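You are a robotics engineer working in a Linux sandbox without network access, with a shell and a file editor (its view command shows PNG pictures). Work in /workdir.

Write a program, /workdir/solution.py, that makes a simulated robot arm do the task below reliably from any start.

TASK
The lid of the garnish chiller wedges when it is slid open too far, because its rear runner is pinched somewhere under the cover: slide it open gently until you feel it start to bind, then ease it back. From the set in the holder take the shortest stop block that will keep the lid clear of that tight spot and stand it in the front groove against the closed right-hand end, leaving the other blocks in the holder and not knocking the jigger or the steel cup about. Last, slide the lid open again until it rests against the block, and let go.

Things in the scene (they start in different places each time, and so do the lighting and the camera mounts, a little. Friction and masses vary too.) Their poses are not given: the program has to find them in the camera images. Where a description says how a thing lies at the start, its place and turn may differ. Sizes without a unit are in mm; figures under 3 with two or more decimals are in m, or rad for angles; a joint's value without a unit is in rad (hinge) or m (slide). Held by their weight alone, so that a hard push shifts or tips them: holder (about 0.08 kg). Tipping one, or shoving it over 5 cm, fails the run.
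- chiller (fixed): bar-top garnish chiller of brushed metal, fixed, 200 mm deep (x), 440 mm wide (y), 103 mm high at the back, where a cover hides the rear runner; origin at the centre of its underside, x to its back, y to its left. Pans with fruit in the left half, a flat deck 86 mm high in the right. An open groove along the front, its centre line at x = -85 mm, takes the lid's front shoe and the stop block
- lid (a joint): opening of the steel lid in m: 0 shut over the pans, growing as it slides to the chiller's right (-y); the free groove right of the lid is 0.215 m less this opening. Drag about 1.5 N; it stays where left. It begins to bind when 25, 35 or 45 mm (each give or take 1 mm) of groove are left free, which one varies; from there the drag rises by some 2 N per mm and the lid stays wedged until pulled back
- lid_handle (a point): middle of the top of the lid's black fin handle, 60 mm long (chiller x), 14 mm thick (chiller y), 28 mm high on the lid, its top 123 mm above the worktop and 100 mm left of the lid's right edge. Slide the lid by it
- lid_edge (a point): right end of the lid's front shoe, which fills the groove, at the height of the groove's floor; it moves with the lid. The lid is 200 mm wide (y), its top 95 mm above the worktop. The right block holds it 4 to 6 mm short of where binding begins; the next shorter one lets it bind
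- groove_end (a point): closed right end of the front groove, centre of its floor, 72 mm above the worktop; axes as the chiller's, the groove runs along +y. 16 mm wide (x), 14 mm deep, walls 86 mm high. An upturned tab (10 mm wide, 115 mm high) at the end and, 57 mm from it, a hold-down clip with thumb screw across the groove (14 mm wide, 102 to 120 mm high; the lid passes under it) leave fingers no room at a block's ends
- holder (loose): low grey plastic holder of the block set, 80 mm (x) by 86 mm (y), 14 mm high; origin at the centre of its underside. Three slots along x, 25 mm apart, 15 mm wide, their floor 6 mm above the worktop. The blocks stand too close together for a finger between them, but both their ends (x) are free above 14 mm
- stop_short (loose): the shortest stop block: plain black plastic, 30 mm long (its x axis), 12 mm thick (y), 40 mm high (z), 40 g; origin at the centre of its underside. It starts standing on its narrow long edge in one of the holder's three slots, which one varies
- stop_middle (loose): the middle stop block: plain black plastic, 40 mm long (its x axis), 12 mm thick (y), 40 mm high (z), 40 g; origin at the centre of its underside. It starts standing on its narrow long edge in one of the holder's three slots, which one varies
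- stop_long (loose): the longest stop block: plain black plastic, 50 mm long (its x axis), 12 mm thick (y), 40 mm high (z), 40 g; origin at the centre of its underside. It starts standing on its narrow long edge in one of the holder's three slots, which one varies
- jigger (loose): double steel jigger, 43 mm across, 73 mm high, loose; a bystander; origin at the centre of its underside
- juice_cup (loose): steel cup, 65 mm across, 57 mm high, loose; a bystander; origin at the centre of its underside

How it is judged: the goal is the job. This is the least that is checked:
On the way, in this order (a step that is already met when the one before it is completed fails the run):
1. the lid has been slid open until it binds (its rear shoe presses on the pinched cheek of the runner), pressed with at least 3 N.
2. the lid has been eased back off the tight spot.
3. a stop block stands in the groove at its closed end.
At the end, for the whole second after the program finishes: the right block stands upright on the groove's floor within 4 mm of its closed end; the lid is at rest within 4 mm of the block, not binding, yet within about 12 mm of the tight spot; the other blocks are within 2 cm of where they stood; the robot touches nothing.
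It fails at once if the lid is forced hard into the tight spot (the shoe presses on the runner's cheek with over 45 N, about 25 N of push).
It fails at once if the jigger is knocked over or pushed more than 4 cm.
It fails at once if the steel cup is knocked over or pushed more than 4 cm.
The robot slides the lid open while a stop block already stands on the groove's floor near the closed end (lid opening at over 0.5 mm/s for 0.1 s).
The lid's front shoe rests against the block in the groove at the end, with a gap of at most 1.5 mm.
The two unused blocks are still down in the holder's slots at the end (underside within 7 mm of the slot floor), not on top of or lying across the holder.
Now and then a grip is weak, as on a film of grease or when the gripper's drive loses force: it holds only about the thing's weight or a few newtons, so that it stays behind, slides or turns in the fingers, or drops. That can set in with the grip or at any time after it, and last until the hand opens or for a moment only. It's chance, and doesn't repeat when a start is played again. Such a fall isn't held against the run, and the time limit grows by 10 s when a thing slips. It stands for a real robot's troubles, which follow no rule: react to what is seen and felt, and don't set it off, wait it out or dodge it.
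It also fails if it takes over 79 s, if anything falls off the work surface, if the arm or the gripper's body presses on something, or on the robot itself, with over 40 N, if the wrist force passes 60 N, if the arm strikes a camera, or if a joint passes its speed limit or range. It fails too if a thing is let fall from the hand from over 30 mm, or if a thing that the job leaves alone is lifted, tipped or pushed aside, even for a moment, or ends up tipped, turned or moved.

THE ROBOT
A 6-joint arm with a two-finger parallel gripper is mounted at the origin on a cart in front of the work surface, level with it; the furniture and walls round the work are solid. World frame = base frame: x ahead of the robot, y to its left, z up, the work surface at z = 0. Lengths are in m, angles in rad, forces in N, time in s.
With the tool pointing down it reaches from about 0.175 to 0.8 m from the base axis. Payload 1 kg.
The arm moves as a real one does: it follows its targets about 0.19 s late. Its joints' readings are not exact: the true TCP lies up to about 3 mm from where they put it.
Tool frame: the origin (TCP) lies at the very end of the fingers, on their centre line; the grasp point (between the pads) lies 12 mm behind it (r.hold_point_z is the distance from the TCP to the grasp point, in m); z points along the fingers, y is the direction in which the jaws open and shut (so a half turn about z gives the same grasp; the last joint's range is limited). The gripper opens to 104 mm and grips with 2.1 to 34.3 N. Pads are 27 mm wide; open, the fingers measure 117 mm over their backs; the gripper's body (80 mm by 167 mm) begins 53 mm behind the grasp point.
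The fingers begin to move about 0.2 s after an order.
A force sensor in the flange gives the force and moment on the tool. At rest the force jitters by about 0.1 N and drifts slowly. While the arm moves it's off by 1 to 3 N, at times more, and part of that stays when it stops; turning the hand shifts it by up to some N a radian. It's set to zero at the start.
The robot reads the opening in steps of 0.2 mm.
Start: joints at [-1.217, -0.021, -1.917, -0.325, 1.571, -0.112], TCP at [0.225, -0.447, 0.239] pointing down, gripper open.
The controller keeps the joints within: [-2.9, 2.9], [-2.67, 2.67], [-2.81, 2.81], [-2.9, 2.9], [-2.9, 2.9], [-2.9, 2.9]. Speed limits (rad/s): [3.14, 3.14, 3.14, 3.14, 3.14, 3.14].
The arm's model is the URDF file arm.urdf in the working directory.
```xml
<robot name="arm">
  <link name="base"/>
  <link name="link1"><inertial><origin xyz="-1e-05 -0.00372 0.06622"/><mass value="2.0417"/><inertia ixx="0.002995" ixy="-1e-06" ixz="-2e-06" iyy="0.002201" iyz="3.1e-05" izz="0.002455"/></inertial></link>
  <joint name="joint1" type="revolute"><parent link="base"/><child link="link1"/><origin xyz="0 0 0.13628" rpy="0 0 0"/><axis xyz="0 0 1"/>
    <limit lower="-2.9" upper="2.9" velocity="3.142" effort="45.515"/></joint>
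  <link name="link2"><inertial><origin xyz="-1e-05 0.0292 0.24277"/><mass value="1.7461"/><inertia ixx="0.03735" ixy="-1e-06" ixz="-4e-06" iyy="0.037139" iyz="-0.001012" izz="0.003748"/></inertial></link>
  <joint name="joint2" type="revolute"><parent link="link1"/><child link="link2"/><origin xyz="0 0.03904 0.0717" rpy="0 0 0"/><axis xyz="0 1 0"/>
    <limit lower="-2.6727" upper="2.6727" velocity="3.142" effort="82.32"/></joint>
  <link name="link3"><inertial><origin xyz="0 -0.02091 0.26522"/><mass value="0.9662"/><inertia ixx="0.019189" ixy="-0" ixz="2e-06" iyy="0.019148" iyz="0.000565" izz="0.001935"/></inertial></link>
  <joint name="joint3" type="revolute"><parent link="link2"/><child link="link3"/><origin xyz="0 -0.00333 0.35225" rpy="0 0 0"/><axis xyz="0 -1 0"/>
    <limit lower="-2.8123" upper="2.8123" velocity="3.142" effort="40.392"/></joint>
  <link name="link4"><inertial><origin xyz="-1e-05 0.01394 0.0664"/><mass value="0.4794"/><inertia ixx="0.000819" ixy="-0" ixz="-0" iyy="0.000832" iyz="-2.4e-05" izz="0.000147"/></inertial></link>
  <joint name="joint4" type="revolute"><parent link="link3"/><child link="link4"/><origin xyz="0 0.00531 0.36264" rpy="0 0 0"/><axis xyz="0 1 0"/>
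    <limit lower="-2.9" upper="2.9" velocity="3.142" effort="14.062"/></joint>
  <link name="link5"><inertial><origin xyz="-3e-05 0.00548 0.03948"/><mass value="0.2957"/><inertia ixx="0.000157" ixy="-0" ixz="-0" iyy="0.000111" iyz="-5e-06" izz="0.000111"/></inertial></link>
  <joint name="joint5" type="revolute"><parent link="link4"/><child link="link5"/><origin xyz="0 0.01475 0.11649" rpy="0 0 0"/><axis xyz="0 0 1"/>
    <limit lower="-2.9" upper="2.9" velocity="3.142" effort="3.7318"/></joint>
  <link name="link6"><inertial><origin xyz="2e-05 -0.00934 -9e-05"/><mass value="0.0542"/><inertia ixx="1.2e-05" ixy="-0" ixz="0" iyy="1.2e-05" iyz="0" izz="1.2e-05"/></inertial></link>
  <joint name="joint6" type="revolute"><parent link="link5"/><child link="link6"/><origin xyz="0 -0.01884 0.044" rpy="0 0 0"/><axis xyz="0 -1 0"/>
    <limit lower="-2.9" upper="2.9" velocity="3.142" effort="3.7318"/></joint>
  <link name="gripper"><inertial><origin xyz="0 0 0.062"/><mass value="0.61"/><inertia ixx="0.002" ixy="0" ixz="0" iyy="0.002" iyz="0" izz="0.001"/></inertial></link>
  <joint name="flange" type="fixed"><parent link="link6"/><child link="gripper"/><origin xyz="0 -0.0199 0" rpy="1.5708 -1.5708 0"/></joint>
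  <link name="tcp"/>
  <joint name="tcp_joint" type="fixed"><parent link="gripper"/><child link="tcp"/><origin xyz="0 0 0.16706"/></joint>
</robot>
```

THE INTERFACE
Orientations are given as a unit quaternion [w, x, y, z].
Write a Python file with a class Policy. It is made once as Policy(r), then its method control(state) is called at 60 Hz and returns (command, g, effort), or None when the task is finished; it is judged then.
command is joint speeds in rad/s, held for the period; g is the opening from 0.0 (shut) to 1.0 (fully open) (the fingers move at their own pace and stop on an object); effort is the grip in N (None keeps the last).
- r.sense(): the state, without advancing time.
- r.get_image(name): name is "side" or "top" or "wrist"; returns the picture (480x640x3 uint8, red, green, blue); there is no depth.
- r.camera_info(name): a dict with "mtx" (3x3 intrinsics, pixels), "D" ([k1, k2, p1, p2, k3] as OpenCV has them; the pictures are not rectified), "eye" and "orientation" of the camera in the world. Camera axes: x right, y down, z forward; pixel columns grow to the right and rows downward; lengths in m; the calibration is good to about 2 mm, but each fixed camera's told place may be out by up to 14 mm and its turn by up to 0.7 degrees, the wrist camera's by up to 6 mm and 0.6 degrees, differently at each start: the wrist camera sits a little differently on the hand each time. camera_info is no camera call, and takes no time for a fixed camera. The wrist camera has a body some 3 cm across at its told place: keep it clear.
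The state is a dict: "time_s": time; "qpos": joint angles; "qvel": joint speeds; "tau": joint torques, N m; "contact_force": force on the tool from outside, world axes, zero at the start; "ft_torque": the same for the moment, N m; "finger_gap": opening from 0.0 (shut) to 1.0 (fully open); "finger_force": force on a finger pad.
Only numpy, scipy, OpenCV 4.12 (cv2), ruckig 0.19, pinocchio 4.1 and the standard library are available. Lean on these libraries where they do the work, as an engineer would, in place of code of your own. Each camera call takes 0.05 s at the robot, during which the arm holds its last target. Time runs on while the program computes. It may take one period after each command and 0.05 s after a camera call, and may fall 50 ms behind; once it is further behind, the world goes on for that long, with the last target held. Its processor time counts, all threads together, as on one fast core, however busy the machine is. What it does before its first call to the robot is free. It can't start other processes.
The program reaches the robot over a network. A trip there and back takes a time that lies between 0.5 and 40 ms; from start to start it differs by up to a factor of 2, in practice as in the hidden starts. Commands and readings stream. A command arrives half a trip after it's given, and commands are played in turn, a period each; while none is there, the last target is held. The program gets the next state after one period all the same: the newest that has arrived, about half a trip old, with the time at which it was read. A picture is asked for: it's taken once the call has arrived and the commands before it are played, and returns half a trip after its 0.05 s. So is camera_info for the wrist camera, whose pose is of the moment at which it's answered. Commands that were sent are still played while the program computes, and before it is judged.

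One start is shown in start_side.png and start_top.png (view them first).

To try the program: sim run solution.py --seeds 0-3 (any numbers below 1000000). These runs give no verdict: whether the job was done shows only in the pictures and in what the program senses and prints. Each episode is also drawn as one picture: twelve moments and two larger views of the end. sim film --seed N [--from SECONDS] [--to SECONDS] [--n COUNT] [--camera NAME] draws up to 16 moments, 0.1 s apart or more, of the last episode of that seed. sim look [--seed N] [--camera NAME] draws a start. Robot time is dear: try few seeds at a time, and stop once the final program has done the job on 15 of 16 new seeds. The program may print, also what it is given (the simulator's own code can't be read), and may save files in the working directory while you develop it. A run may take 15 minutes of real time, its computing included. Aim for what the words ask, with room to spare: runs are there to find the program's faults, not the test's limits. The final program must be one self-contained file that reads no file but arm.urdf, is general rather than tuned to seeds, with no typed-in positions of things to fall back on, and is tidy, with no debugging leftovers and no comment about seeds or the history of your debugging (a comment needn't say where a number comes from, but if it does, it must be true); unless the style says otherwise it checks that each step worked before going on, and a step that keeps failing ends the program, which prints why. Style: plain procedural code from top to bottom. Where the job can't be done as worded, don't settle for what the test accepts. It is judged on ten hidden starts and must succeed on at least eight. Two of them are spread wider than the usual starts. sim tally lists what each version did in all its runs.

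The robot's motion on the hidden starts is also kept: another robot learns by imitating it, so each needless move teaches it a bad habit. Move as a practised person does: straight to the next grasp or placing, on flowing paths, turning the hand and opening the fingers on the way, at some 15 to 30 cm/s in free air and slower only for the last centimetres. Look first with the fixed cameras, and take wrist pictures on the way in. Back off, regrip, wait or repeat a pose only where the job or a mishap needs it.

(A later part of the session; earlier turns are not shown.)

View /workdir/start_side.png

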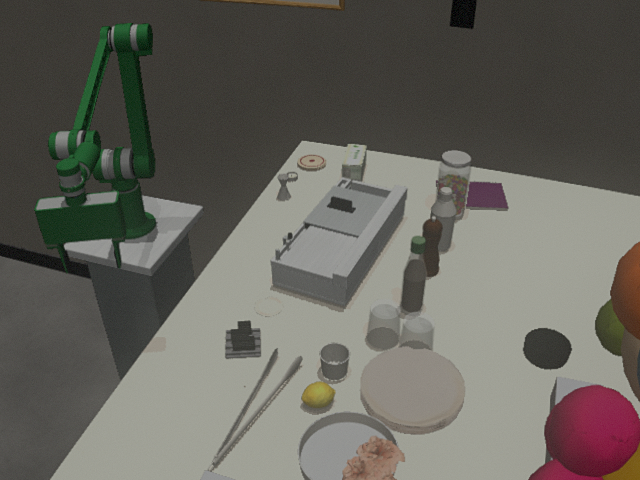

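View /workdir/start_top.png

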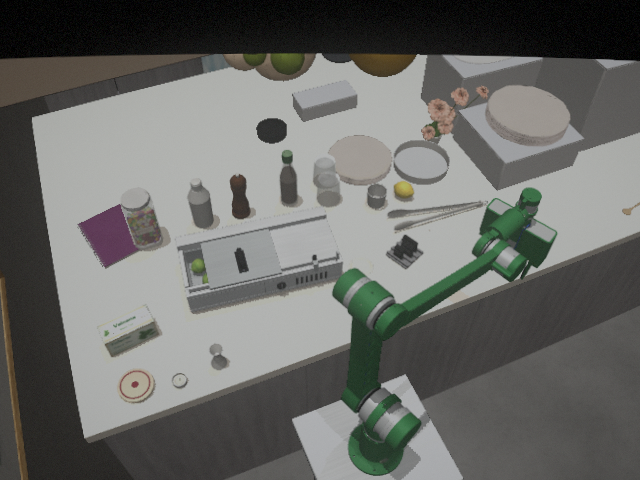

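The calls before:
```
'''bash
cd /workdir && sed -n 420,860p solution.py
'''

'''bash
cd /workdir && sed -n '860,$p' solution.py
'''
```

```text

def find_edges(view, pixels, normals, dark, reach):
    """Offset along each normal to the likeliest edge within reach pixels, and its strength."""
    s = np.arange(-reach - 2, reach + 3)
    grid = (pixels[:, None] + s[:, None] * normals[:, None]).astype(np.float32)
    profile = cv2.remap(view.image, grid, None, cv2.INTER_LINEAR, borderMode=cv2.BORDER_REPLICATE)
    slope = profile[:, 2:] - profile[:, :-2]
    slope = np.where(dark[:, None], slope.mean(2), np.sqrt((slope ** 2).mean(2)))
    left, mid, right = slope[:, :-2], slope[:, 1:-1], slope[:, 2:]
    contrast = mid / (profile[:, 2:-2].mean(2) + 10) / np.where(dark, 0.3, 0.12)[:, None]
    strength = np.where((mid >= left) & (mid > right), np.clip(contrast, 0, 1), 0)
    best = (strength * np.exp(-0.7 * (s[2:-2] / reach) ** 2)).argmax(1)
    left, mid, right, strength = (a[np.arange(len(best)), best] for a in (left, mid, right, strength))
    offset = s[2:-2][best] + 0.5 * (left - right) / np.minimum(left - 2 * mid + right, -1e-6)
    found = strength > 0.25
    return offset * found, strength * found


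def fit(view, scene_of, sigmas, reaches, others=()):
    """Fit the corrections x of scene_of(x), each expected within its sigma, to the picture.

    The others are shapes that may hide parts of it. Returns x and, per shape, the share of its visible edge that the picture bears out.
    """
    sigmas = np.array(sigmas)
    x = np.zeros(len(sigmas))

    def pixels_of(x, shift=lambda edges: 0):
        return project(view, np.concatenate([apply(T, edges[:, 0] + shift(edges))
                                             for (_, T), edges in zip(scene_of(x), seen)]))

    for n, reach in enumerate(reaches):
        if n % 2 == 0:
            scene = scene_of(x)
            seen = visible_edges(view, scene, others)
            owner = np.repeat(np.arange(len(scene)), [len(edges) for edges in seen])
            if len(owner) < 8:
                return x, np.zeros(len(scene))
            dark = np.array([shape.dark for shape, _ in scene])[owner]
        pixels = pixels_of(x)
        normals = (pixels_of(x, lambda e: MM * e[:, 1]) - pixels)[:, ::-1] * (1, -1)
        outward = ((pixels_of(x, lambda e: MM * (e[:, 2] + e[:, 3])) - pixels) * normals).sum(1)
        normals *= (np.where(outward < 0, -1, 1) / (np.linalg.norm(normals, axis=1) + 1e-9))[:, None]
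        offset, strength = find_edges(view, pixels, normals, dark, reach)
        J = np.array([((pixels_of(x + 0.01 * change) - pixels) * normals).sum(1) / 0.01
                      for change in np.diag(sigmas)]).T
        move = np.zeros(len(x))
        for scale in reach * np.array([0.6, 0.4, 0.25, 0.2]):
            weight = strength * np.where(dark, 1, 0.4) / (1 + ((offset - J @ move) / scale) ** 2)
            Jw = J.T * weight / (2 * scale) ** 2
            move = np.linalg.solve(Jw @ J + np.eye(len(x)), Jw @ offset - x / sigmas)
        x = x + move * sigmas
    pixels_per_mm = MM * view.lens.focal / np.linalg.norm(scene[0][1][:3, 3] - view.T[:3, 3])
    good = (strength > 0) & (np.abs(offset - J @ move) < max(1.5, 0.8 * pixels_per_mm))
    return x, np.bincount(owner, good, len(scene)) / np.maximum(np.bincount(owner, None, len(scene)), 4)


# ---------------------------------------------------------------- finding things

def calibrate_wrist_camera(bot):
    """Correct the camera's told place on the hand by where it sees the open fingers' pads."""
    info = bot.robot.camera_info("wrist")
    bot.lens = make_lens(info)
    told = np.linalg.solve(forward(bot.robot.sense()["qpos"]), camera_frame(info))
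    view = make_view(bot.robot.get_image("wrist"), bot.lens, told)
    shifts = spread(np.eye(4), steps(9 * MM, MM), steps(9 * MM, MM))
    rough = shifts[match(view, edge_field(view, 3), PADS, shifts).argmax()]

    def hand(x):
        return rough @ told @ frame(*x) @ np.linalg.inv(told)

    x, support = fit(view, lambda x: [(PADS, hand(x))], [4 * MM] * 3 + [0.4 * DEG] * 3, (12, 8, 4, 3, 3))
    if support[0] < 0.5:
        raise Mishap("the wrist camera does not see the fingers where it should")
    bot.mount = np.linalg.solve(hand(x), told)


def survey(bot):
    """Place the chiller, its lid and the holder roughly, with the side camera."""
    view = side_view(bot)
    field = edge_field(view, 1.2)
    spots = dark_spots(view, 20, 60)

    def places(height):
        points = [back_project(view, spot, height) for spot in spots]
        return [p for p in points if p[0] > 0.2 and np.hypot(*p[:2]) < 0.85][:14]

    best = -np.inf
    near = steps(6 * MM, 6 * MM)
    bot.free = 0.15
    for x, y, _ in places(HANDLE_TOP - 16 * MM):
        lids = spread(frame(x, y), near, near, steps(48 * DEG, 3 * DEG)) @ frame(-HANDLE_X)
        chillers = lids @ np.linalg.inv(lid_frame(np.eye(4), bot.free))
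        scores = (match(view, field, HANDLE, lids, 2) / 2 + match(view, field, LID, lids, 3)
                  + match(view, field, CHILLER, chillers, 11))
        if scores.max() > best:
            best, bot.chiller = scores.max(), chillers[scores.argmax()]
    if best == -np.inf:
        raise Mishap("the side camera does not find the lid")
    search_opening(bot, view, field, steps(4.5 * DEG, 1.5 * DEG))
    if not fit_chiller(bot, view, 10 * MM, 3 * DEG, 10 * MM, (4, 3, 2, 2), needs=(HANDLE,)):
        raise Mishap("the side camera does not find the chiller")

    holders = [spread(frame(x, y), steps(10 * MM, 5 * MM), steps(15 * MM, 5 * MM), steps(84 * DEG, 6 * DEG))
               for x, y, _ in places(SLOT_FLOOR + BLOCK_HIGH / 2) if off_chiller(bot, (x, y, 0)) > 15 * MM]
    if not holders:
        raise Mishap("the side camera does not find the holder")
    holders = np.concatenate(holders)
    bot.holder = holders[holder_score(view, field, holders).argmax()]

    cups = [spread(frame(x, y), steps(18 * MM, 3 * MM), steps(30 * MM, 5 * MM))
            for x, y, _ in places(CUP_HIGH / 2) if off_chiller(bot, (x, y, 0)) > 15 * MM
            and np.linalg.norm(bot.holder[:2, 3] - (x, y)) > 70 * MM]
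    bot.cup = None
    if cups:
        cups = np.concatenate(cups)
        bot.cup = cups[match(view, field, CUP, cups).argmax(), :2, 3]


def search_opening(bot, view, field, yaws):
    """With the lid kept where it was found, slide the rest of the chiller to where it fits best."""
    body = Record(edges=visible_edges(view, chiller_scene(bot.chiller, bot.free))[0], dark=False)
    frees = np.arange(20, 220, 3) * MM
    lids = spread(lid_frame(bot.chiller, bot.free) @ frame(HANDLE_X), yaws=yaws) @ frame(-HANDLE_X)
    chillers = np.concatenate([lids @ np.linalg.inv(lid_frame(np.eye(4), free)) for free in frees])
    best = (match(view, field, body, chillers) + 3 * match(view, field, SCREW, chillers)).argmax()
    bot.chiller, bot.free = chillers[best], frees[best // len(lids)]


def fit_chiller(bot, view, slack, turn, lid_slack, reaches, needs, others=()):
    """Refine the chiller's frame and the free groove, if the black parts it needs are seen."""
    def scene_of(x):
        return chiller_scene(bot.chiller @ frame(*x[:4]), bot.free + x[4])

    x, support = fit(view, scene_of, (slack, slack, min(slack, 2 * MM), turn, lid_slack), reaches, others)
    seen = [shape for (shape, _), share in zip(scene_of(x), support) if share > 0.5]
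    if support[0] < 0.2 or not all(any(shape is other for other in seen) for shape in needs):
        return False
    bot.chiller, bot.free = bot.chiller @ frame(*x[:4]), bot.free + x[4]
    return True


def search_chiller(bot, view):
    """Find the chiller in a wrist picture, allowing for the side camera's errors."""
    field = edge_field(view, 3)
    chiller, free = bot.chiller, bot.free
    chillers = spread(chiller, steps(48 * MM, 4 * MM), steps(68 * MM, 4 * MM))
    lids = chillers @ lid_frame(np.eye(4), free)
    scores = match(view, field, HANDLE, lids, 2) + match(view, field, LID, lids, 3)
    bot.chiller = chillers[scores.argmax()]
    shift = bot.chiller[:2, 3] - chiller[:2, 3]
    search_opening(bot, view, field, (0,))
    if not fit_chiller(bot, view, 5 * MM, 2 * DEG, 6 * MM, (10, 7, 4, 3), needs=(HANDLE, SCREW)):
        bot.chiller, bot.free = chiller, free
        return False
    bot.holder[:2, 3] += shift      # the side camera errs alike for all three
    if bot.cup is not None:
        bot.cup += shift
    return True


def holder_score(view, field, holders):
    scores = match(view, field, HOLDER, holders, 3)
    for slot in SLOTS:
        scores += match(view, field, BLOCKS[LENGTHS[1]], holders @ slot_frame(np.eye(4), slot), 5)
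    return scores


def search_holder(bot, view, any_turn):
    """Find the holder in a wrist picture, allowing for the side camera's errors."""
    field = edge_field(view, 3)
    wide = (40 * MM, 5 * MM, QUARTER, 10 * DEG) if any_turn else (30 * MM, 5 * MM, 0, DEG)
    for reach, stride, turn, turn_stride in (wide, (16 * MM, 4 * MM, 16 * DEG, 4 * DEG)):
        holders = spread(bot.holder, steps(reach, stride), steps(reach, stride), steps(turn, turn_stride))
        bot.holder = holders[holder_score(view, field, holders).argmax()]


def fit_holder(bot, view):
    """Refine the holder's frame and tell its three blocks apart; returns the chosen one's frame."""
    field = edge_field(view, 2)
    offsets = steps(8 * MM, MM)
    scores = {}
    for slot, length in itertools.product(SLOTS, LENGTHS):
        frames = spread(slot_frame(bot.holder, slot), offsets, steps(2 * MM, 2 * MM))
        scores[slot, length] = match(view, field, BLOCKS[length], frames).reshape(3, -1).max(0)
    slots = max(itertools.permutations(SLOTS),
                key=lambda order: sum(scores[pair].max() for pair in zip(order, LENGTHS)))
    shifts = [offsets[scores[pair].argmax()] for pair in zip(slots, LENGTHS)]

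    def scene_of(x):
        holder = bot.holder @ frame(*x[:4])
        return [(HOLDER, holder)] + [(BLOCKS[length], slot_frame(holder, slot + x[7 + n], shift + x[4 + n]))
                                     for n, (length, slot, shift) in enumerate(zip(LENGTHS, slots, shifts))]

    x, support = fit(view, scene_of, [3 * MM, 3 * MM, 2 * MM, 3 * DEG] + [3 * MM] * 3 + [0.3 * MM] * 3,
                     (7, 5, 3, 3))
    if support[0] < 0.25 or support[1:].min() < 0.6:
        return None
    (_, bot.holder), *bot.spare_blocks = scene_of(x)
    return bot.spare_blocks.pop(LENGTHS.index(bot.length))[1]


def fit_block(bot, view, block, lean=0.5 * DEG):
    """Refine the chosen block's frame; returns it and the share of its outline that is seen."""
    others = scenery(bot)

    def moved(x):
        return frame(*(block[:3, 3] + x[:3]), *x[3:]) @ frame(*-block[:3, 3]) @ block

    x, support = fit(view, lambda x: [(BLOCKS[bot.length], moved(x))],
                     (4 * MM, 4 * MM, 1.5 * MM + 0.02 * lean, 5 * DEG, lean, lean), (12, 8, 5, 4, 4), others)
    return moved(x), support[0]


def search_block(bot, view):
    """Look all over a wrist picture for the chosen block, however it lies; None if it isn't there."""
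    for shape, T in scenery(bot):
        if shape.dark:
            for low, high in zip(shape.low - 2 * MM, shape.high + 2 * MM):
                mask_out(view, apply(T, list(itertools.product(*zip(low, high)))))
    field = edge_field(view, 2.5)
    near = steps(9 * MM, 3 * MM)
    attitudes = [frame(roll=roll * DEG) for roll in (0, 45, 90, 135)] + [frame(pitch=QUARTER)]
    guesses = []
    for spot in dark_spots(view, 35 * MM * view.lens.focal / view.T[2, 3], 6):
        for attitude, level in itertools.product(attitudes, (0, SLOT_FLOOR, GROOVE_FLOOR, DECK, LID_TOP)):
            centre = back_project(view, spot, level + half_height(bot, attitude))
            if any(abs(surface_height(bot, centre + (dx, 0, 0)) - level) < 5 * MM for dx in near[::3]):
                frames = spread(frame(*centre), near, near, np.arange(0, 180, 10) * DEG) @ attitude
                scores = match(view, field, BLOCKS[bot.length], frames, 2)
                guesses.append((scores.max(), frames[scores.argmax()]))
    guesses.sort(key=lambda guess: -guess[0])
    fits = [fit_block(bot, view, guess, lean) for _, guess in guesses[:5] for lean in (0.5 * DEG, 10 * DEG)]
    for enough in (0.92, 0.82, 0.7):
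        for block, support in fits:
            if support > enough and looks_black(bot, view, block):
                return ribs_up(bot, view, block)
    return None


def looks_black(bot, view, block):
    """Whether much of the outline is in view, and what it holds is darker than a shadow would be."""
    shape = BLOCKS[bot.length]
    outline = visible_edges(view, [(shape, block)], scenery(bot))[0][:, 0]
    if len(outline) < 0.2 * len(shape.edges):
        return False
    inside, outside = (np.median(view.image[pixel_index(*project(view, apply(block, scale * outline)).T)])
                       for scale in (0.7, 1.4))
    return inside < 0.55 * outside


def ribs_up(bot, view, block):
    """Of the frames with the same outline, the one whose z points to the ribbed half of the face."""
    if upright(block):
        return block if block[2, 2] > 0 else block @ frame(pitch=np.pi)

    def brightness(T):
        face = np.sign(local(T, view.T[:3, 3])[1]) * BLOCK_THICK / 2
        ribs = [(x, face, z) for x in steps(12 * MM, 2 * MM) for z in np.arange(1, 14) * MM]
        return view.image[pixel_index(*project(view, apply(T, ribs)).T)].mean()

    turns = range(0, 360, 90 if bot.length == BLOCK_HIGH else 180)
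    return max((block @ frame(pitch=turn * DEG) for turn in turns), key=brightness)


# ---------------------------------------------------------------- choosing a grip

def block_pose(block, yaw):
    """The hand's pose for holding an upright block from above."""
    return np.array([*(block[:3, 3] + (0, 0, BLOCK_HIGH / 2 - GRIP_DEPTH)), yaw, 0.0])


def clearance(bot, pose, opening):
    """The hand's least distance from the worktop and from the scenery, taken as solid downward."""
    finger = FINGER_POINTS + (0, opening / 2, 0)
    points = apply(tool_frame(pose), np.vstack([finger, finger * (1, -1, 1), BODY_POINTS]))
    least = points[:, 2].min()
    points = points[points[:, 2] < ABOVE_ALL]
    if bot.cup is not None:
        beside = np.linalg.norm(points[:, :2] - bot.cup, axis=1) - CUP_BERTH
        least = np.min(np.maximum(beside, points[:, 2] - CUP_HIGH), initial=least)
    for shape, T in scenery(bot):
        p = local(T, points)[:, None]
        beside = np.maximum(shape.low - p, p - shape.high)[..., :2].max(2)
        least = np.min(np.maximum(beside, p[..., 2] - shape.high[:, 2]), initial=least)
    return least


def reachable(bot, pose):
    q = bot.q
    for share in (0.2, 0.4, 0.6, 0.8, 1.0, 1.0):
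        q = inverse(tool_frame(bot.path * (1 - share) + pose * share), q)
    return (np.abs(q) < ARM.upperPositionLimit - 0.15).all() and \
        np.linalg.norm(forward(q)[:3, 3] - pose[:3]) < MM


def jaws_pose(point, jaws, tilt):
    """The pose at a point with the jaws along a roughly level direction."""
    yaw = nearest_turn(np.arctan2(jaws[0], -jaws[1]), np.arctan2(point[1], point[0]), 2 * np.pi)
    return np.array([*point, yaw, tilt])


def hold_pose(bot, block, jaws, tilt, depth):
    """The pose that holds the block between jaws given in its own frame, clear of what it rests on."""
    half = half_height(bot, block)
    lift = max(half - depth, 2 * MM + FINGER_HALF_WIDTH * abs(np.sin(tilt)) - half)
    return jaws_pose(block[:3, 3] + (0, 0, lift), block[:3, :3] @ jaws, tilt)


def deck_goals(bot):
    """Ways to put the block on the deck, each with its cost: upright, or flat, ready to be stood up."""
    standing = groove_frame(bot.chiller, REGRIP_X, CLIP_GAP / 2, DECK)
    lying = standing @ frame(z=(BLOCK_THICK - BLOCK_HIGH) / 2)
    return ([(0.5 * (n % 2), standing @ frame(yaw=n * QUARTER)) for n in range(4)]
            + [(7 - n % 2, lying @ frame(yaw=n * QUARTER, roll=roll))
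               for n in range(4) for roll in (-QUARTER, QUARTER)])


def plan_transfer(bot, block):
    """Choose the cheapest grip and goal that take the block to the deck without touching anything.

    Leaning the hand is dear except over the chiller, where all the surroundings are known.
    """
    def crowding(pose, opening):
        room = clearance(bot, pose, opening)
        return 4 * max(0, 1 - room / MM) if room > -6 * MM and reachable(bot, pose) else np.inf

    lean_cost = 0.2 if on_chiller(bot, block) else 9.0
    grips = [(lean_cost * abs(tilt) + 0.3 * (jaws[0] == 0) + shallow + tight, jaws, tilt, depth, spare)
             for jaws in np.vstack([np.eye(3), -np.eye(3)]) if abs(block[2, :3] @ jaws) < 0.5
             for tilt in steps(45 * DEG, 15 * DEG)
             for shallow, depth in ((0, GRIP_DEPTH), (0.8, 13 * MM))
             for tight, spare in ((0, SPARE_OPENING), (0.5, 9 * MM))]
    goals = deck_goals(bot)
    yaw = heading(bot.chiller)
    best = Record(cost=np.inf)
    for cost, jaws, tilt, depth, spare in sorted(grips, key=lambda grip: grip[0]):
        if cost >= best.cost:
            break
        width = np.abs(jaws) @ block_size(bot)
        take = hold_pose(bot, block, jaws, tilt, depth)
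        cost += 0.3 * abs(take[3] - yaw + QUARTER) + crowding(take, width + spare)
        for goal_cost, goal in goals:
            if cost + goal_cost >= best.cost or abs(goal[2, :3] @ jaws) > 0.1:
                continue
            tool = goal @ np.linalg.solve(block, tool_frame(take))
            put = jaws_pose(tool[:3, 3], goal[:3, :3] @ jaws, 0.0)
            put[4] = np.arctan2(-tool[:2, 2] @ (np.cos(put[3]), np.sin(put[3])), -tool[2, 2])
            total = cost + goal_cost + abs(put[4]) + 0.3 * abs(put[3] - yaw + QUARTER / 2)
            if abs(put[4]) < 55 * DEG and total < best.cost:
                total += crowding(put, width + spare)
                if total < best.cost:
                    best = Record(cost=total, jaws=jaws, tilt=tilt, depth=depth, width=width,
                                  opening=width + spare, take=take, put=put, goal=goal)
    if best.cost == np.inf:
        raise Mishap("there is no room to grip the block")
    return best


# ---------------------------------------------------------------- moving

def start_motion(bot):
    """Start the planned path at the controller's target, off which the resting arm sags a little."""
    reading = bot.robot.sense()["qpos"]
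    bot.q = np.where(np.abs(reading - START_JOINTS) < 0.01, START_JOINTS, reading)
    tool = forward(bot.q)
    start = np.array([*tool[:3, 3], heading(tool), 0.0])
    bot.tracks = []
    for axes in ([0, 1, 3, 4], [2]):        # the height is planned apart from the rest
        plan = InputParameter(len(axes))
        plan.current_position = start[axes]
        plan.max_acceleration, plan.max_jerk = ACCELERATIONS[axes], JERKS[axes]
        bot.tracks.append((axes, Ruckig(len(axes), DT), plan, OutputParameter(len(axes))))
    bot.path, bot.path_speed = start, np.zeros(5)       # the arm follows about 0.2 s behind
    aim(bot, start)


def tcp(bot):
    return forward(bot.state["qpos"])[:3, 3]


def gap(bot):
    return bot.state["finger_gap"] * FULL_GAP


def force(bot, samples=3):
    return np.mean(list(bot.forces)[-samples:], axis=0)


def aim(bot, pose, speeds=SPEEDS):
    """Set where the path leads."""
    bot.goal = np.array(pose)
    for axes, _, plan, _ in bot.tracks:
        plan.target_position, plan.max_velocity = bot.goal[axes], speeds[axes]
        plan.synchronization = Synchronization.Phase


def step(bot):
    """One control period along the planned path, watching the grip."""
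    bot.path, bot.path_speed = np.zeros(5), np.zeros(5)
    for axes, planner, plan, out in bot.tracks:
        try:
            planner.update(plan, out)
        except RuckigError:
            plan.synchronization = Synchronization.No
            planner.update(plan, out)
        out.pass_to_input(plan)
        bot.path[axes], bot.path_speed[axes] = out.new_position, out.new_velocity
    q = inverse(tool_frame(bot.path), bot.q)
    q = np.clip(q, ARM.lowerPositionLimit + 0.03, ARM.upperPositionLimit - 0.03)
    speeds = (q - bot.q) / DT
    speeds /= max(1.0, np.abs(speeds).max() / 2.6)
    bot.q = bot.q + speeds * DT
    yield speeds, bot.opening / FULL_GAP, bot.effort
    bot.forces.append(bot.state["contact_force"])
    if bot.held and abs(gap(bot) - bot.held) > 5 * MM:
        raise Mishap("the fingers lost their hold")


def until(bot, done, what, seconds=6.0):
    deadline = bot.state["time_s"] + seconds
    while not done():
        if bot.state["time_s"] > deadline:
            raise Mishap("gave up waiting for " + what)
        yield from step(bot)


def distance(bot, pose):
    """How far the fingers still are from a pose; a turn counts as the arc of a 50 mm radius."""
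    error = pin.log6(pin.SE3(np.linalg.solve(forward(bot.state["qpos"]), tool_frame(pose))))
    return np.linalg.norm(error.linear) + 50 * MM * np.linalg.norm(error.angular)


def arrived(bot, pose, within):
    """Whether the arm is that near the pose, or has come to rest a little short, as it does under load."""
    resting = np.abs(bot.state["qvel"]).max() < 0.02 and np.allclose(bot.path, pose)
    return distance(bot, pose) < (max(within, 12 * MM) if resting else within)


def move(bot, pose, within):
    aim(bot, pose)
    yield from until(bot, lambda: arrived(bot, pose, within), "the arm to arrive")
```

```text
    yield from until(bot, lambda: arrived(bot, pose, within), "the arm to arrive")


def send(bot, pose, within=0.5 * MM):
    """Like move, but returns when the path, not yet the arm, is there."""
    aim(bot, pose)
    yield from until(bot, lambda: np.abs(bot.path - pose).max() < within, "the path to end")


def rise(bot, clear, top):
    """Head straight up for top; returns, still rising, on passing clear."""
    pose = bot.path.copy()
    pose[2] = max(top, pose[2])
    aim(bot, pose)
    yield from until(bot, lambda: bot.path[2] >= clear, "the arm to rise")


def way_to_go(bot, pose):
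    """How far the path is from being right over a pose, turns included."""
    error = bot.path - pose
    return np.hypot(*error[:2]) + 40 * MM * np.hypot(*error[3:])


def swoop(bot, pose, hover, top, done):
    """Fly to pose until done(), at height top while far off, and below hover only right over it."""
    def steer():
        away = way_to_go(bot, pose)
        aim(bot, [*pose[:2], pose[2] if away < 4 * MM else min(top, hover + 1.1 * away), *pose[3:]])
        return done()

    yield from until(bot, steer, "the arm to arrive", 8.0)


def push(bot, goal, direction, beyond, firmness, speed, creep):
    """Move along direction, slowing to a creep at goal and on by beyond, until the resistance rises.

    The force sensor drifts, so the rise is taken against what it read a few mm earlier.
    Returns the pose at which it had risen by firmness, or None if it didn't.
    """
    def pose_at(past):
        return goal + np.append(past * direction, (0, 0))

    slowed = np.array([0, 0, 1, 0, 0] if direction[2] < -0.5 else [1, 1, 0, 0, 0])
    trail = [(-np.inf, -force(bot, 6) @ direction)]
    deadline = bot.state["time_s"] + 12
    while not arrived(bot, pose_at(beyond), MM) and bot.state["time_s"] < deadline:
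        left = (goal - bot.path)[:3] @ direction - 0.05 * bot.path_speed[:3] @ direction
        aim(bot, pose_at(beyond), np.where(slowed, np.clip(creep + 5 * left, creep, speed), SPEEDS))
        yield from step(bot)
        past, resistance = (tcp(bot) - goal[:3]) @ direction, -force(bot) @ direction
        trail.append((past, resistance))
        before = np.median([then for place, then in trail if place < past - 3.5 * MM][-15:])
        if resistance - before > (firmness if past > -8 * MM else firmness + 4):
            aim(bot, pose_at(past))
            return pose_at(past)
    return None


def grip(bot, width, effort):
    """Close the fingers and check that they stop on something of that width."""
    bot.opening, bot.effort = 0.0, effort
    start = gap(bot)
    gaps = deque([start], maxlen=4)

    def stopped():
        gaps.append(gap(bot))
        return gaps[-1] < start - 2 * MM and np.ptp(gaps) < 0.3 * MM

    yield from until(bot, stopped, "the fingers to close", 3.0)
    if abs(gap(bot) - width) > 2.5 * MM:
        raise Mishap(f"the fingers closed to {gap(bot) / MM:.1f} mm, not {width / MM:.0f} mm")
    bot.held = width


def release(bot, opening):
    """Open the fingers; returns, as they come free, where the TCP was when they let go."""
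    start = gap(bot)
    bot.held, bot.opening = None, opening
    yield from until(bot, lambda: gap(bot) > min(opening - 2 * MM, start + MM), "the fingers to open", 3.0)
    return tcp(bot)


def halt(bot):
    """Stop, and take the load off whatever the hand is pressing on."""
    pose = bot.path.copy()
    if np.linalg.norm(tcp(bot) - pose[:3]) < 20 * MM:
        pose[:3] = tcp(bot)
    aim(bot, pose)
    held, bot.held = bot.held, None
    yield from until(bot, lambda: np.abs(bot.path_speed).max() < 0.02, "the arm to stop")
    return held


# ---------------------------------------------------------------- the lid

def handle_pose(bot, free):
    point = apply(lid_frame(bot.chiller, free), (HANDLE_X, 0, HANDLE_TOP - HANDLE_DEPTH))
    return np.array([*point, heading(bot.chiller), 0.0])


def free_at(bot, point):
    """The free groove when the middle of the handle is at that point."""
    return local(bot.chiller, point)[1] - HANDLE_TO_EDGE - GROOVE_END


def sight_chiller(bot):
    """Fly in toward the handle, and find the chiller in a picture taken between handle and clip."""
    bot.opening = HANDLE_OPENING
    middle = GROOVE_END + (CLIP_GAP + bot.free + HANDLE_TO_EDGE) / 2
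    pose = handle_pose(bot, bot.free) + np.append(25 * MM * bot.chiller[:3, 0], (0, 0))
    pose[2] = 0.23
    yield from swoop(bot, pose, pose[2], pose[2], lambda: local(bot.chiller, tcp(bot))[1] > middle - 10 * MM)
    if not search_chiller(bot, wrist_view(bot)):
        yield from overlook_chiller(bot)


def overlook_chiller(bot):
    """Find the chiller and its lid from high above."""
    for height in (0.29, 0.35):
        point = apply(bot.chiller, (HANDLE_X, -0.05, height))
        yield from rise(bot, ABOVE_ALL, height)
        yield from move(bot, np.array([*point, heading(bot.chiller), 0.0]), 5 * MM)
        if search_chiller(bot, wrist_view(bot)):
            return
    raise Mishap("the wrist camera does not find the chiller")


def take_handle(bot):
    """Come down on the handle, looking on the way, and grip it."""
    bot.opening = HANDLE_OPENING
    hover = HANDLE_TOP + 12 * MM
    top = max(hover + 20 * MM, bot.path[2])
    pose = handle_pose(bot, bot.free)
    yield from swoop(bot, pose, hover, top, lambda: arrived(bot, pose, 50 * MM))
    # Until the lid is moved, its opening is known better than the chiller's place; afterwards less well.
    slack, lid_slack = (1.5 * MM, 4 * MM) if bot.lid_moved else (4 * MM, 0.4 * MM)
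    if not fit_chiller(bot, wrist_view(bot), slack, 0.4 * DEG, lid_slack, (18, 12, 7, 4, 3), needs=(HANDLE,)):
        raise Mishap("the handle is not where it should be")
    pose = handle_pose(bot, bot.free)
    yield from swoop(bot, pose, hover, top, lambda: arrived(bot, pose, 10 * MM))
    bot.lid_moved = True
    yield from grip(bot, HANDLE_THICK, HANDLE_GRIP)


def held_lid_free(bot):
    """The free groove while the lid is pushed open; if the fingers give way, the lid lags."""
    return free_at(bot, tcp(bot)) + (gap(bot) - HANDLE_THICK) / 2


def slide_open(bot, expected, beyond, firmness):
    """Slide the held lid open, gently from the expected free groove on, until it resists."""
    pose = yield from push(bot, handle_pose(bot, expected), -bot.chiller[:3, 1], beyond, firmness, 0.15, 0.02)
    if pose is None:
        raise Mishap("nothing stopped the lid")
    bot.free = held_lid_free(bot)
    return pose


def feel_for_bind(bot):
    """Open the lid until it binds, ease it back, and choose the block."""
    firmness = 4.0
    first, last = max(LENGTHS) - BIND_MARGIN, min(LENGTHS) - BIND_MARGIN
    yield from slide_open(bot, first + 2 * MM, first - last + 24 * MM, firmness)
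    onset = bot.free + firmness / BIND_RATE
    length = min(LENGTHS, key=lambda length: abs(length - BIND_MARGIN - onset))
    yield from move(bot, handle_pose(bot, EASED_FREE), 14 * MM)
    if abs(length - BIND_MARGIN - onset) > 3.5 * MM:
        raise Mishap(f"the lid resisted with {onset / MM:.1f} mm of groove free, which fits no block")
    print(f"the lid binds with {onset / MM:.1f} mm of groove free: taking the {length / MM:.0f} mm block")
    bot.length = length


def rest_lid_on_block(bot):
    pose = yield from slide_open(bot, bot.length + 2 * MM, 18 * MM, 3.0)
    yield from send(bot, pose, 4 * MM)
    if abs(bot.free - bot.length) > 3 * MM:
        raise Mishap(f"the lid stopped with {bot.free / MM:.1f} mm of groove free, not on the block")


def let_go_of_handle(bot):
    bot.free = free_at(bot, (yield from release(bot, HANDLE_OPENING)))
    yield from rise(bot, HANDLE_TOP + 4 * MM, ABOVE_ALL + 20 * MM)


def check_lid_on_block(bot):
    """With the hand clear of it, see that the lid has stayed against the block."""
    yield from move(bot, bot.goal, 6 * MM)
    seen = fit_chiller(bot, wrist_view(bot), 0.3 * MM, 0.1 * DEG, 4 * MM, (14, 8, 4, 3), needs=(HANDLE,))
    if not seen or abs(bot.free - bot.length) > 3 * MM:
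        raise Mishap("the lid did not stay against the block")
    print(f"the lid rests on the block with {bot.free / MM:.1f} mm of groove free")


def work_lid(bot, *actions):
    """Take the handle and do the actions in turn; start again if one goes wrong."""
    for _ in range(TRIES):
        try:
            yield from take_handle(bot)
            for action in actions:
                yield from action(bot)
            return
        except Mishap as why:
            print("trying the lid again:", why)
            held = yield from halt(bot)
            if held:
                bot.free = held_lid_free(bot)
            yield from release(bot, np.clip(gap(bot) + 10 * MM, HANDLE_OPENING, FULL_GAP))
            if not held:
                yield from overlook_chiller(bot)
    raise Mishap("the lid could not be worked")


# ---------------------------------------------------------------- the block

def sight_holder(bot):
    """Fly toward the holder, and find the chosen block in it with the wrist camera."""
    bot.opening = bot.length + SPARE_OPENING
    yaw = nearest_turn(heading(bot.holder) - QUARTER, heading(bot.chiller) - QUARTER)
    pose = np.array([*bot.holder[:2, 3], ABOVE_ALL, yaw, 0.0])
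    rough = bot.holder
    for attempt, within in enumerate((90 * MM, 45 * MM, 5 * MM)):
        yield from swoop(bot, pose, ABOVE_ALL, ABOVE_ALL + 20 * MM, lambda: arrived(bot, pose, within))
        view = wrist_view(bot)
        search_holder(bot, view, any_turn=attempt > 0)
        yield from step(bot)
        block = fit_holder(bot, view)
        if block is not None:
            yield from step(bot)
            return block
        bot.holder = rough
    raise Mishap("the wrist camera does not find the blocks in the holder")


def find_block(bot):
    """After a mishap, look for the block from above: first where it was lost, then round about."""
    here = bot.path
    yield from release(bot, max(gap(bot), bot.length + SPARE_OPENING))
    yield from rise(bot, ABOVE_ALL, ABOVE_ALL + 20 * MM)
    deck = groove_frame(bot.chiller, GROOVE_X, 0, DECK)[:2, 3]
    across = heading(bot.chiller) - QUARTER
    for place, height, yaw in ((here[:2], ABOVE_ALL + 20 * MM, here[3]), (here[:2], 0.27, across),
                               (deck - 0.07 * bot.chiller[:2, 1], 0.30, across),
                               (deck - 0.10 * bot.chiller[:2, 0], 0.30, across + QUARTER),
                               (bot.holder[:2, 3], 0.32, across + QUARTER / 2)):
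        yield from move(bot, np.array([*place, height, yaw, 0.0]), 3 * MM)
        view = wrist_view(bot)
        block = fit_holder(bot, view)
        if block is None:
            block = search_block(bot, view)
        if block is not None:
            return block
    raise Mishap("the block is nowhere to be seen")


def look_again(bot, block):
    """The block's frame from a close picture."""
    view = wrist_view(bot)
    seen = fit_holder(bot, view) if in_holder(bot, block) else None
    if seen is None:
        level = np.abs(block[2, :3]).max() > np.cos(3 * DEG)
        seen, support = fit_block(bot, view, block, (0.5 if level else 5) * DEG)
        if support < 0.55:
            raise Mishap("the block is not where it should be")
        if on_chiller(bot, seen):
            fit_chiller(bot, view, 1.5 * MM, 0.2 * DEG, 2 * MM, (6, 4, 3), (), [(BLOCKS[bot.length], seen)])
    return seen


def pick(bot, block, plan):
    """Come down on the block, looking on the way, and grip it as planned."""
    bot.opening = plan.opening
    pose = plan.take
    hover = max(pose[2] + 40 * MM, ABOVE_ALL - max(0, off_chiller(bot, pose[:3]) - 45 * MM))
    top = max(hover + 20 * MM, bot.path[2])
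    yield from swoop(bot, pose, hover, top, lambda: arrived(bot, pose, 65 * MM))
    block = look_again(bot, block)
    pose = hold_pose(bot, block, plan.jaws, plan.tilt, plan.depth)
    pose[3] = nearest_turn(pose[3], plan.take[3])
    yield from swoop(bot, pose, hover, top, lambda: arrived(bot, pose, 4 * MM))
    yield from grip(bot, plan.width, BLOCK_GRIP)


def set_down(bot, pose):
    """Carry the held block to the deck, where the hand will have that pose, and let go on touching."""
    start = bot.path
    room = off_chiller(bot, start[:3])
    top = pose[2] + (55 if np.hypot(*(start - pose)[:2]) > 30 * MM else 30) * MM
    yield from rise(bot, np.clip(top + 20 * MM - 0.7 * room, start[2] + 42 * MM, top - 15 * MM), top)
    yield from swoop(bot, pose, pose[2] + 12 * MM, top, lambda: way_to_go(bot, pose) < 5 * MM)
    if (yield from push(bot, pose, DOWN, 10 * MM, 1.5, 0.12, 0.01)) is None:
        raise Mishap("the block did not touch the deck")
    yield from release(bot, SWIVEL_OPENING)


def face_pose(bot, block):
    """The pose for holding an upright block by its faces, the hand turned as for the groove if it can be."""
    return block_pose(block, nearest_turn(heading(block), heading(bot.chiller) - 1.2))


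def take_by_faces(bot, block):
    """Turn the open hand round the standing block, check on it, and grip its faces."""
    pose = face_pose(bot, block)
    if np.hypot(*(bot.path - pose)[:2]) < 12 * MM and bot.path[2] < ABOVE_ALL:
        yield from move(bot, pose, 6 * MM)
    else:
        bot.opening = BLOCK_THICK + SPARE_OPENING
        yield from swoop(bot, pose, ABOVE_ALL, bot.path[2], lambda: arrived(bot, pose, 40 * MM))
    block = look_again(bot, block)
    yield from move(bot, face_pose(bot, block), 5 * MM)
    yield from grip(bot, BLOCK_THICK, BLOCK_GRIP)
    return block


def put_in_groove(bot, block):
    """Lower the block, held by its faces, between tab and clip, and slide it up to the closed end."""
    off_centre = local(block, tcp(bot)) - (0, 0, BLOCK_HIGH / 2 - GRIP_DEPTH)
    yaw = heading(bot.chiller) - QUARTER

    def holding(y, floor):
        return block_pose(groove_frame(bot.chiller, GROOVE_X, y, floor + off_centre[2]), yaw)

    if block[2, 3] > DECK + BLOCK_HIGH / 2 - 7 * MM:
        above = holding(CLIP_GAP / 2, DECK + 8 * MM)
        yield from rise(bot, above[2] - 5 * MM, above[2])
        yield from move(bot, above, 2 * MM)
        low = holding(CLIP_GAP / 2, GROOVE_FLOOR + 1.2 * MM)
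        touch = yield from push(bot, low, DOWN, 0.0, 2.0, 0.04, 0.04)
        if touch is not None:       # the block has slid in the fingers, or it is caught on something
            if touch[2] > low[2] + 6 * MM and not held_block_on_floor(bot):
                raise Mishap("the block does not go into the groove")
            yield from move(bot, touch + (0, 0, 2 * MM, 0, 0), MM)
    end = holding(bot.length / 2 + MM, 0)
    end[2] = bot.goal[2]
    touch = yield from push(bot, end, -bot.chiller[:3, 1], 8 * MM, 2.0, 0.05, 0.012)
    if touch is not None:
        yield from send(bot, touch, 1.5 * MM)
    yield from release(bot, HANDLE_OPENING)


def held_block_on_floor(bot):
    """Whether the block, lowered between tab and clip, is seen to be down on the groove's floor."""
    view = wrist_view(bot)

    def support(level):
        block = groove_frame(bot.chiller, GROOVE_X, CLIP_GAP / 2, level)
        return fit(view, lambda x: [(BLOCKS[bot.length], block @ frame(*x))], [0.7 * MM] * 3, (5, 4),
                   scenery(bot))[1][0]

    return support(GROOVE_FLOOR) > max(0.6, support(DECK))


def check_block_in_groove(bot):
    """On the way up, see that the block was left standing at the groove's closed end."""
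    yield from rise(bot, HANDLE_TOP, ABOVE_ALL + 15 * MM)
    wanted = groove_frame(bot.chiller, GROOVE_X, bot.length / 2, GROOVE_FLOOR)
    block, support = fit_block(bot, wrist_view(bot), wanted, 2 * DEG)
    if support < 0.5 or not upright(block) or np.linalg.norm((block - wanted)[:3, 3]) > 4 * MM:
        raise Mishap("the block is not standing at the groove's end")


def fit_stop_block(bot, block):
    """Get the block from wherever it is into the groove.

    In the holder it can be gripped only by its ends, and in the groove only by its faces, so it is
    stood on the deck in between. A block that has fallen over is stood up there too.
    """
    mishaps = 0
    for _ in range(3 * TRIES):
        if block is None:
            block = yield from find_block(bot)
        try:
            if not (upright(block) and on_chiller(bot, block)
                    and clearance(bot, face_pose(bot, block), BLOCK_THICK + SPARE_OPENING) > MM):
                plan = plan_transfer(bot, block)
                yield from pick(bot, block, plan)
                yield from set_down(bot, plan.put)
                block = plan.goal if upright(plan.goal) and abs(plan.put[4]) < 5 * DEG else None
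                if block is None:
                    continue
            block = yield from take_by_faces(bot, block)
            yield from put_in_groove(bot, block)
            yield from check_block_in_groove(bot)
            return
        except Mishap as why:
            print("trying the block again:", why)
            mishaps, block = mishaps + 1, None
            held = yield from halt(bot)
            if held and abs(gap(bot) - held) < 5 * MM:
                rest = groove_frame(bot.chiller, REGRIP_X, CLIP_GAP / 2, DECK)
                yield from set_down(bot, block_pose(rest, bot.path[3]))
            if mishaps > TRIES:
                break
    raise Mishap("the block could not be fitted")


# ---------------------------------------------------------------- the job

def job(bot):
    try:
        calibrate_wrist_camera(bot)
        survey(bot)
        start_motion(bot)
        yield from sight_chiller(bot)
        yield from work_lid(bot, feel_for_bind, let_go_of_handle)
        block = yield from sight_holder(bot)
        yield from fit_stop_block(bot, block)
        yield from work_lid(bot, rest_lid_on_block, let_go_of_handle, check_lid_on_block)
        print("done")
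    except Mishap as why:
        print("stopping:", why)


class Policy:
    def __init__(self, r):
        self.bot = Record(robot=r, opening=FULL_GAP, effort=BLOCK_GRIP, held=None, spare_blocks=[],
                          lid_moved=False, forces=deque(maxlen=30))
        self.job = job(self.bot)

    def control(self, state):
        self.bot.state = state
        return next(self.job, None)
```

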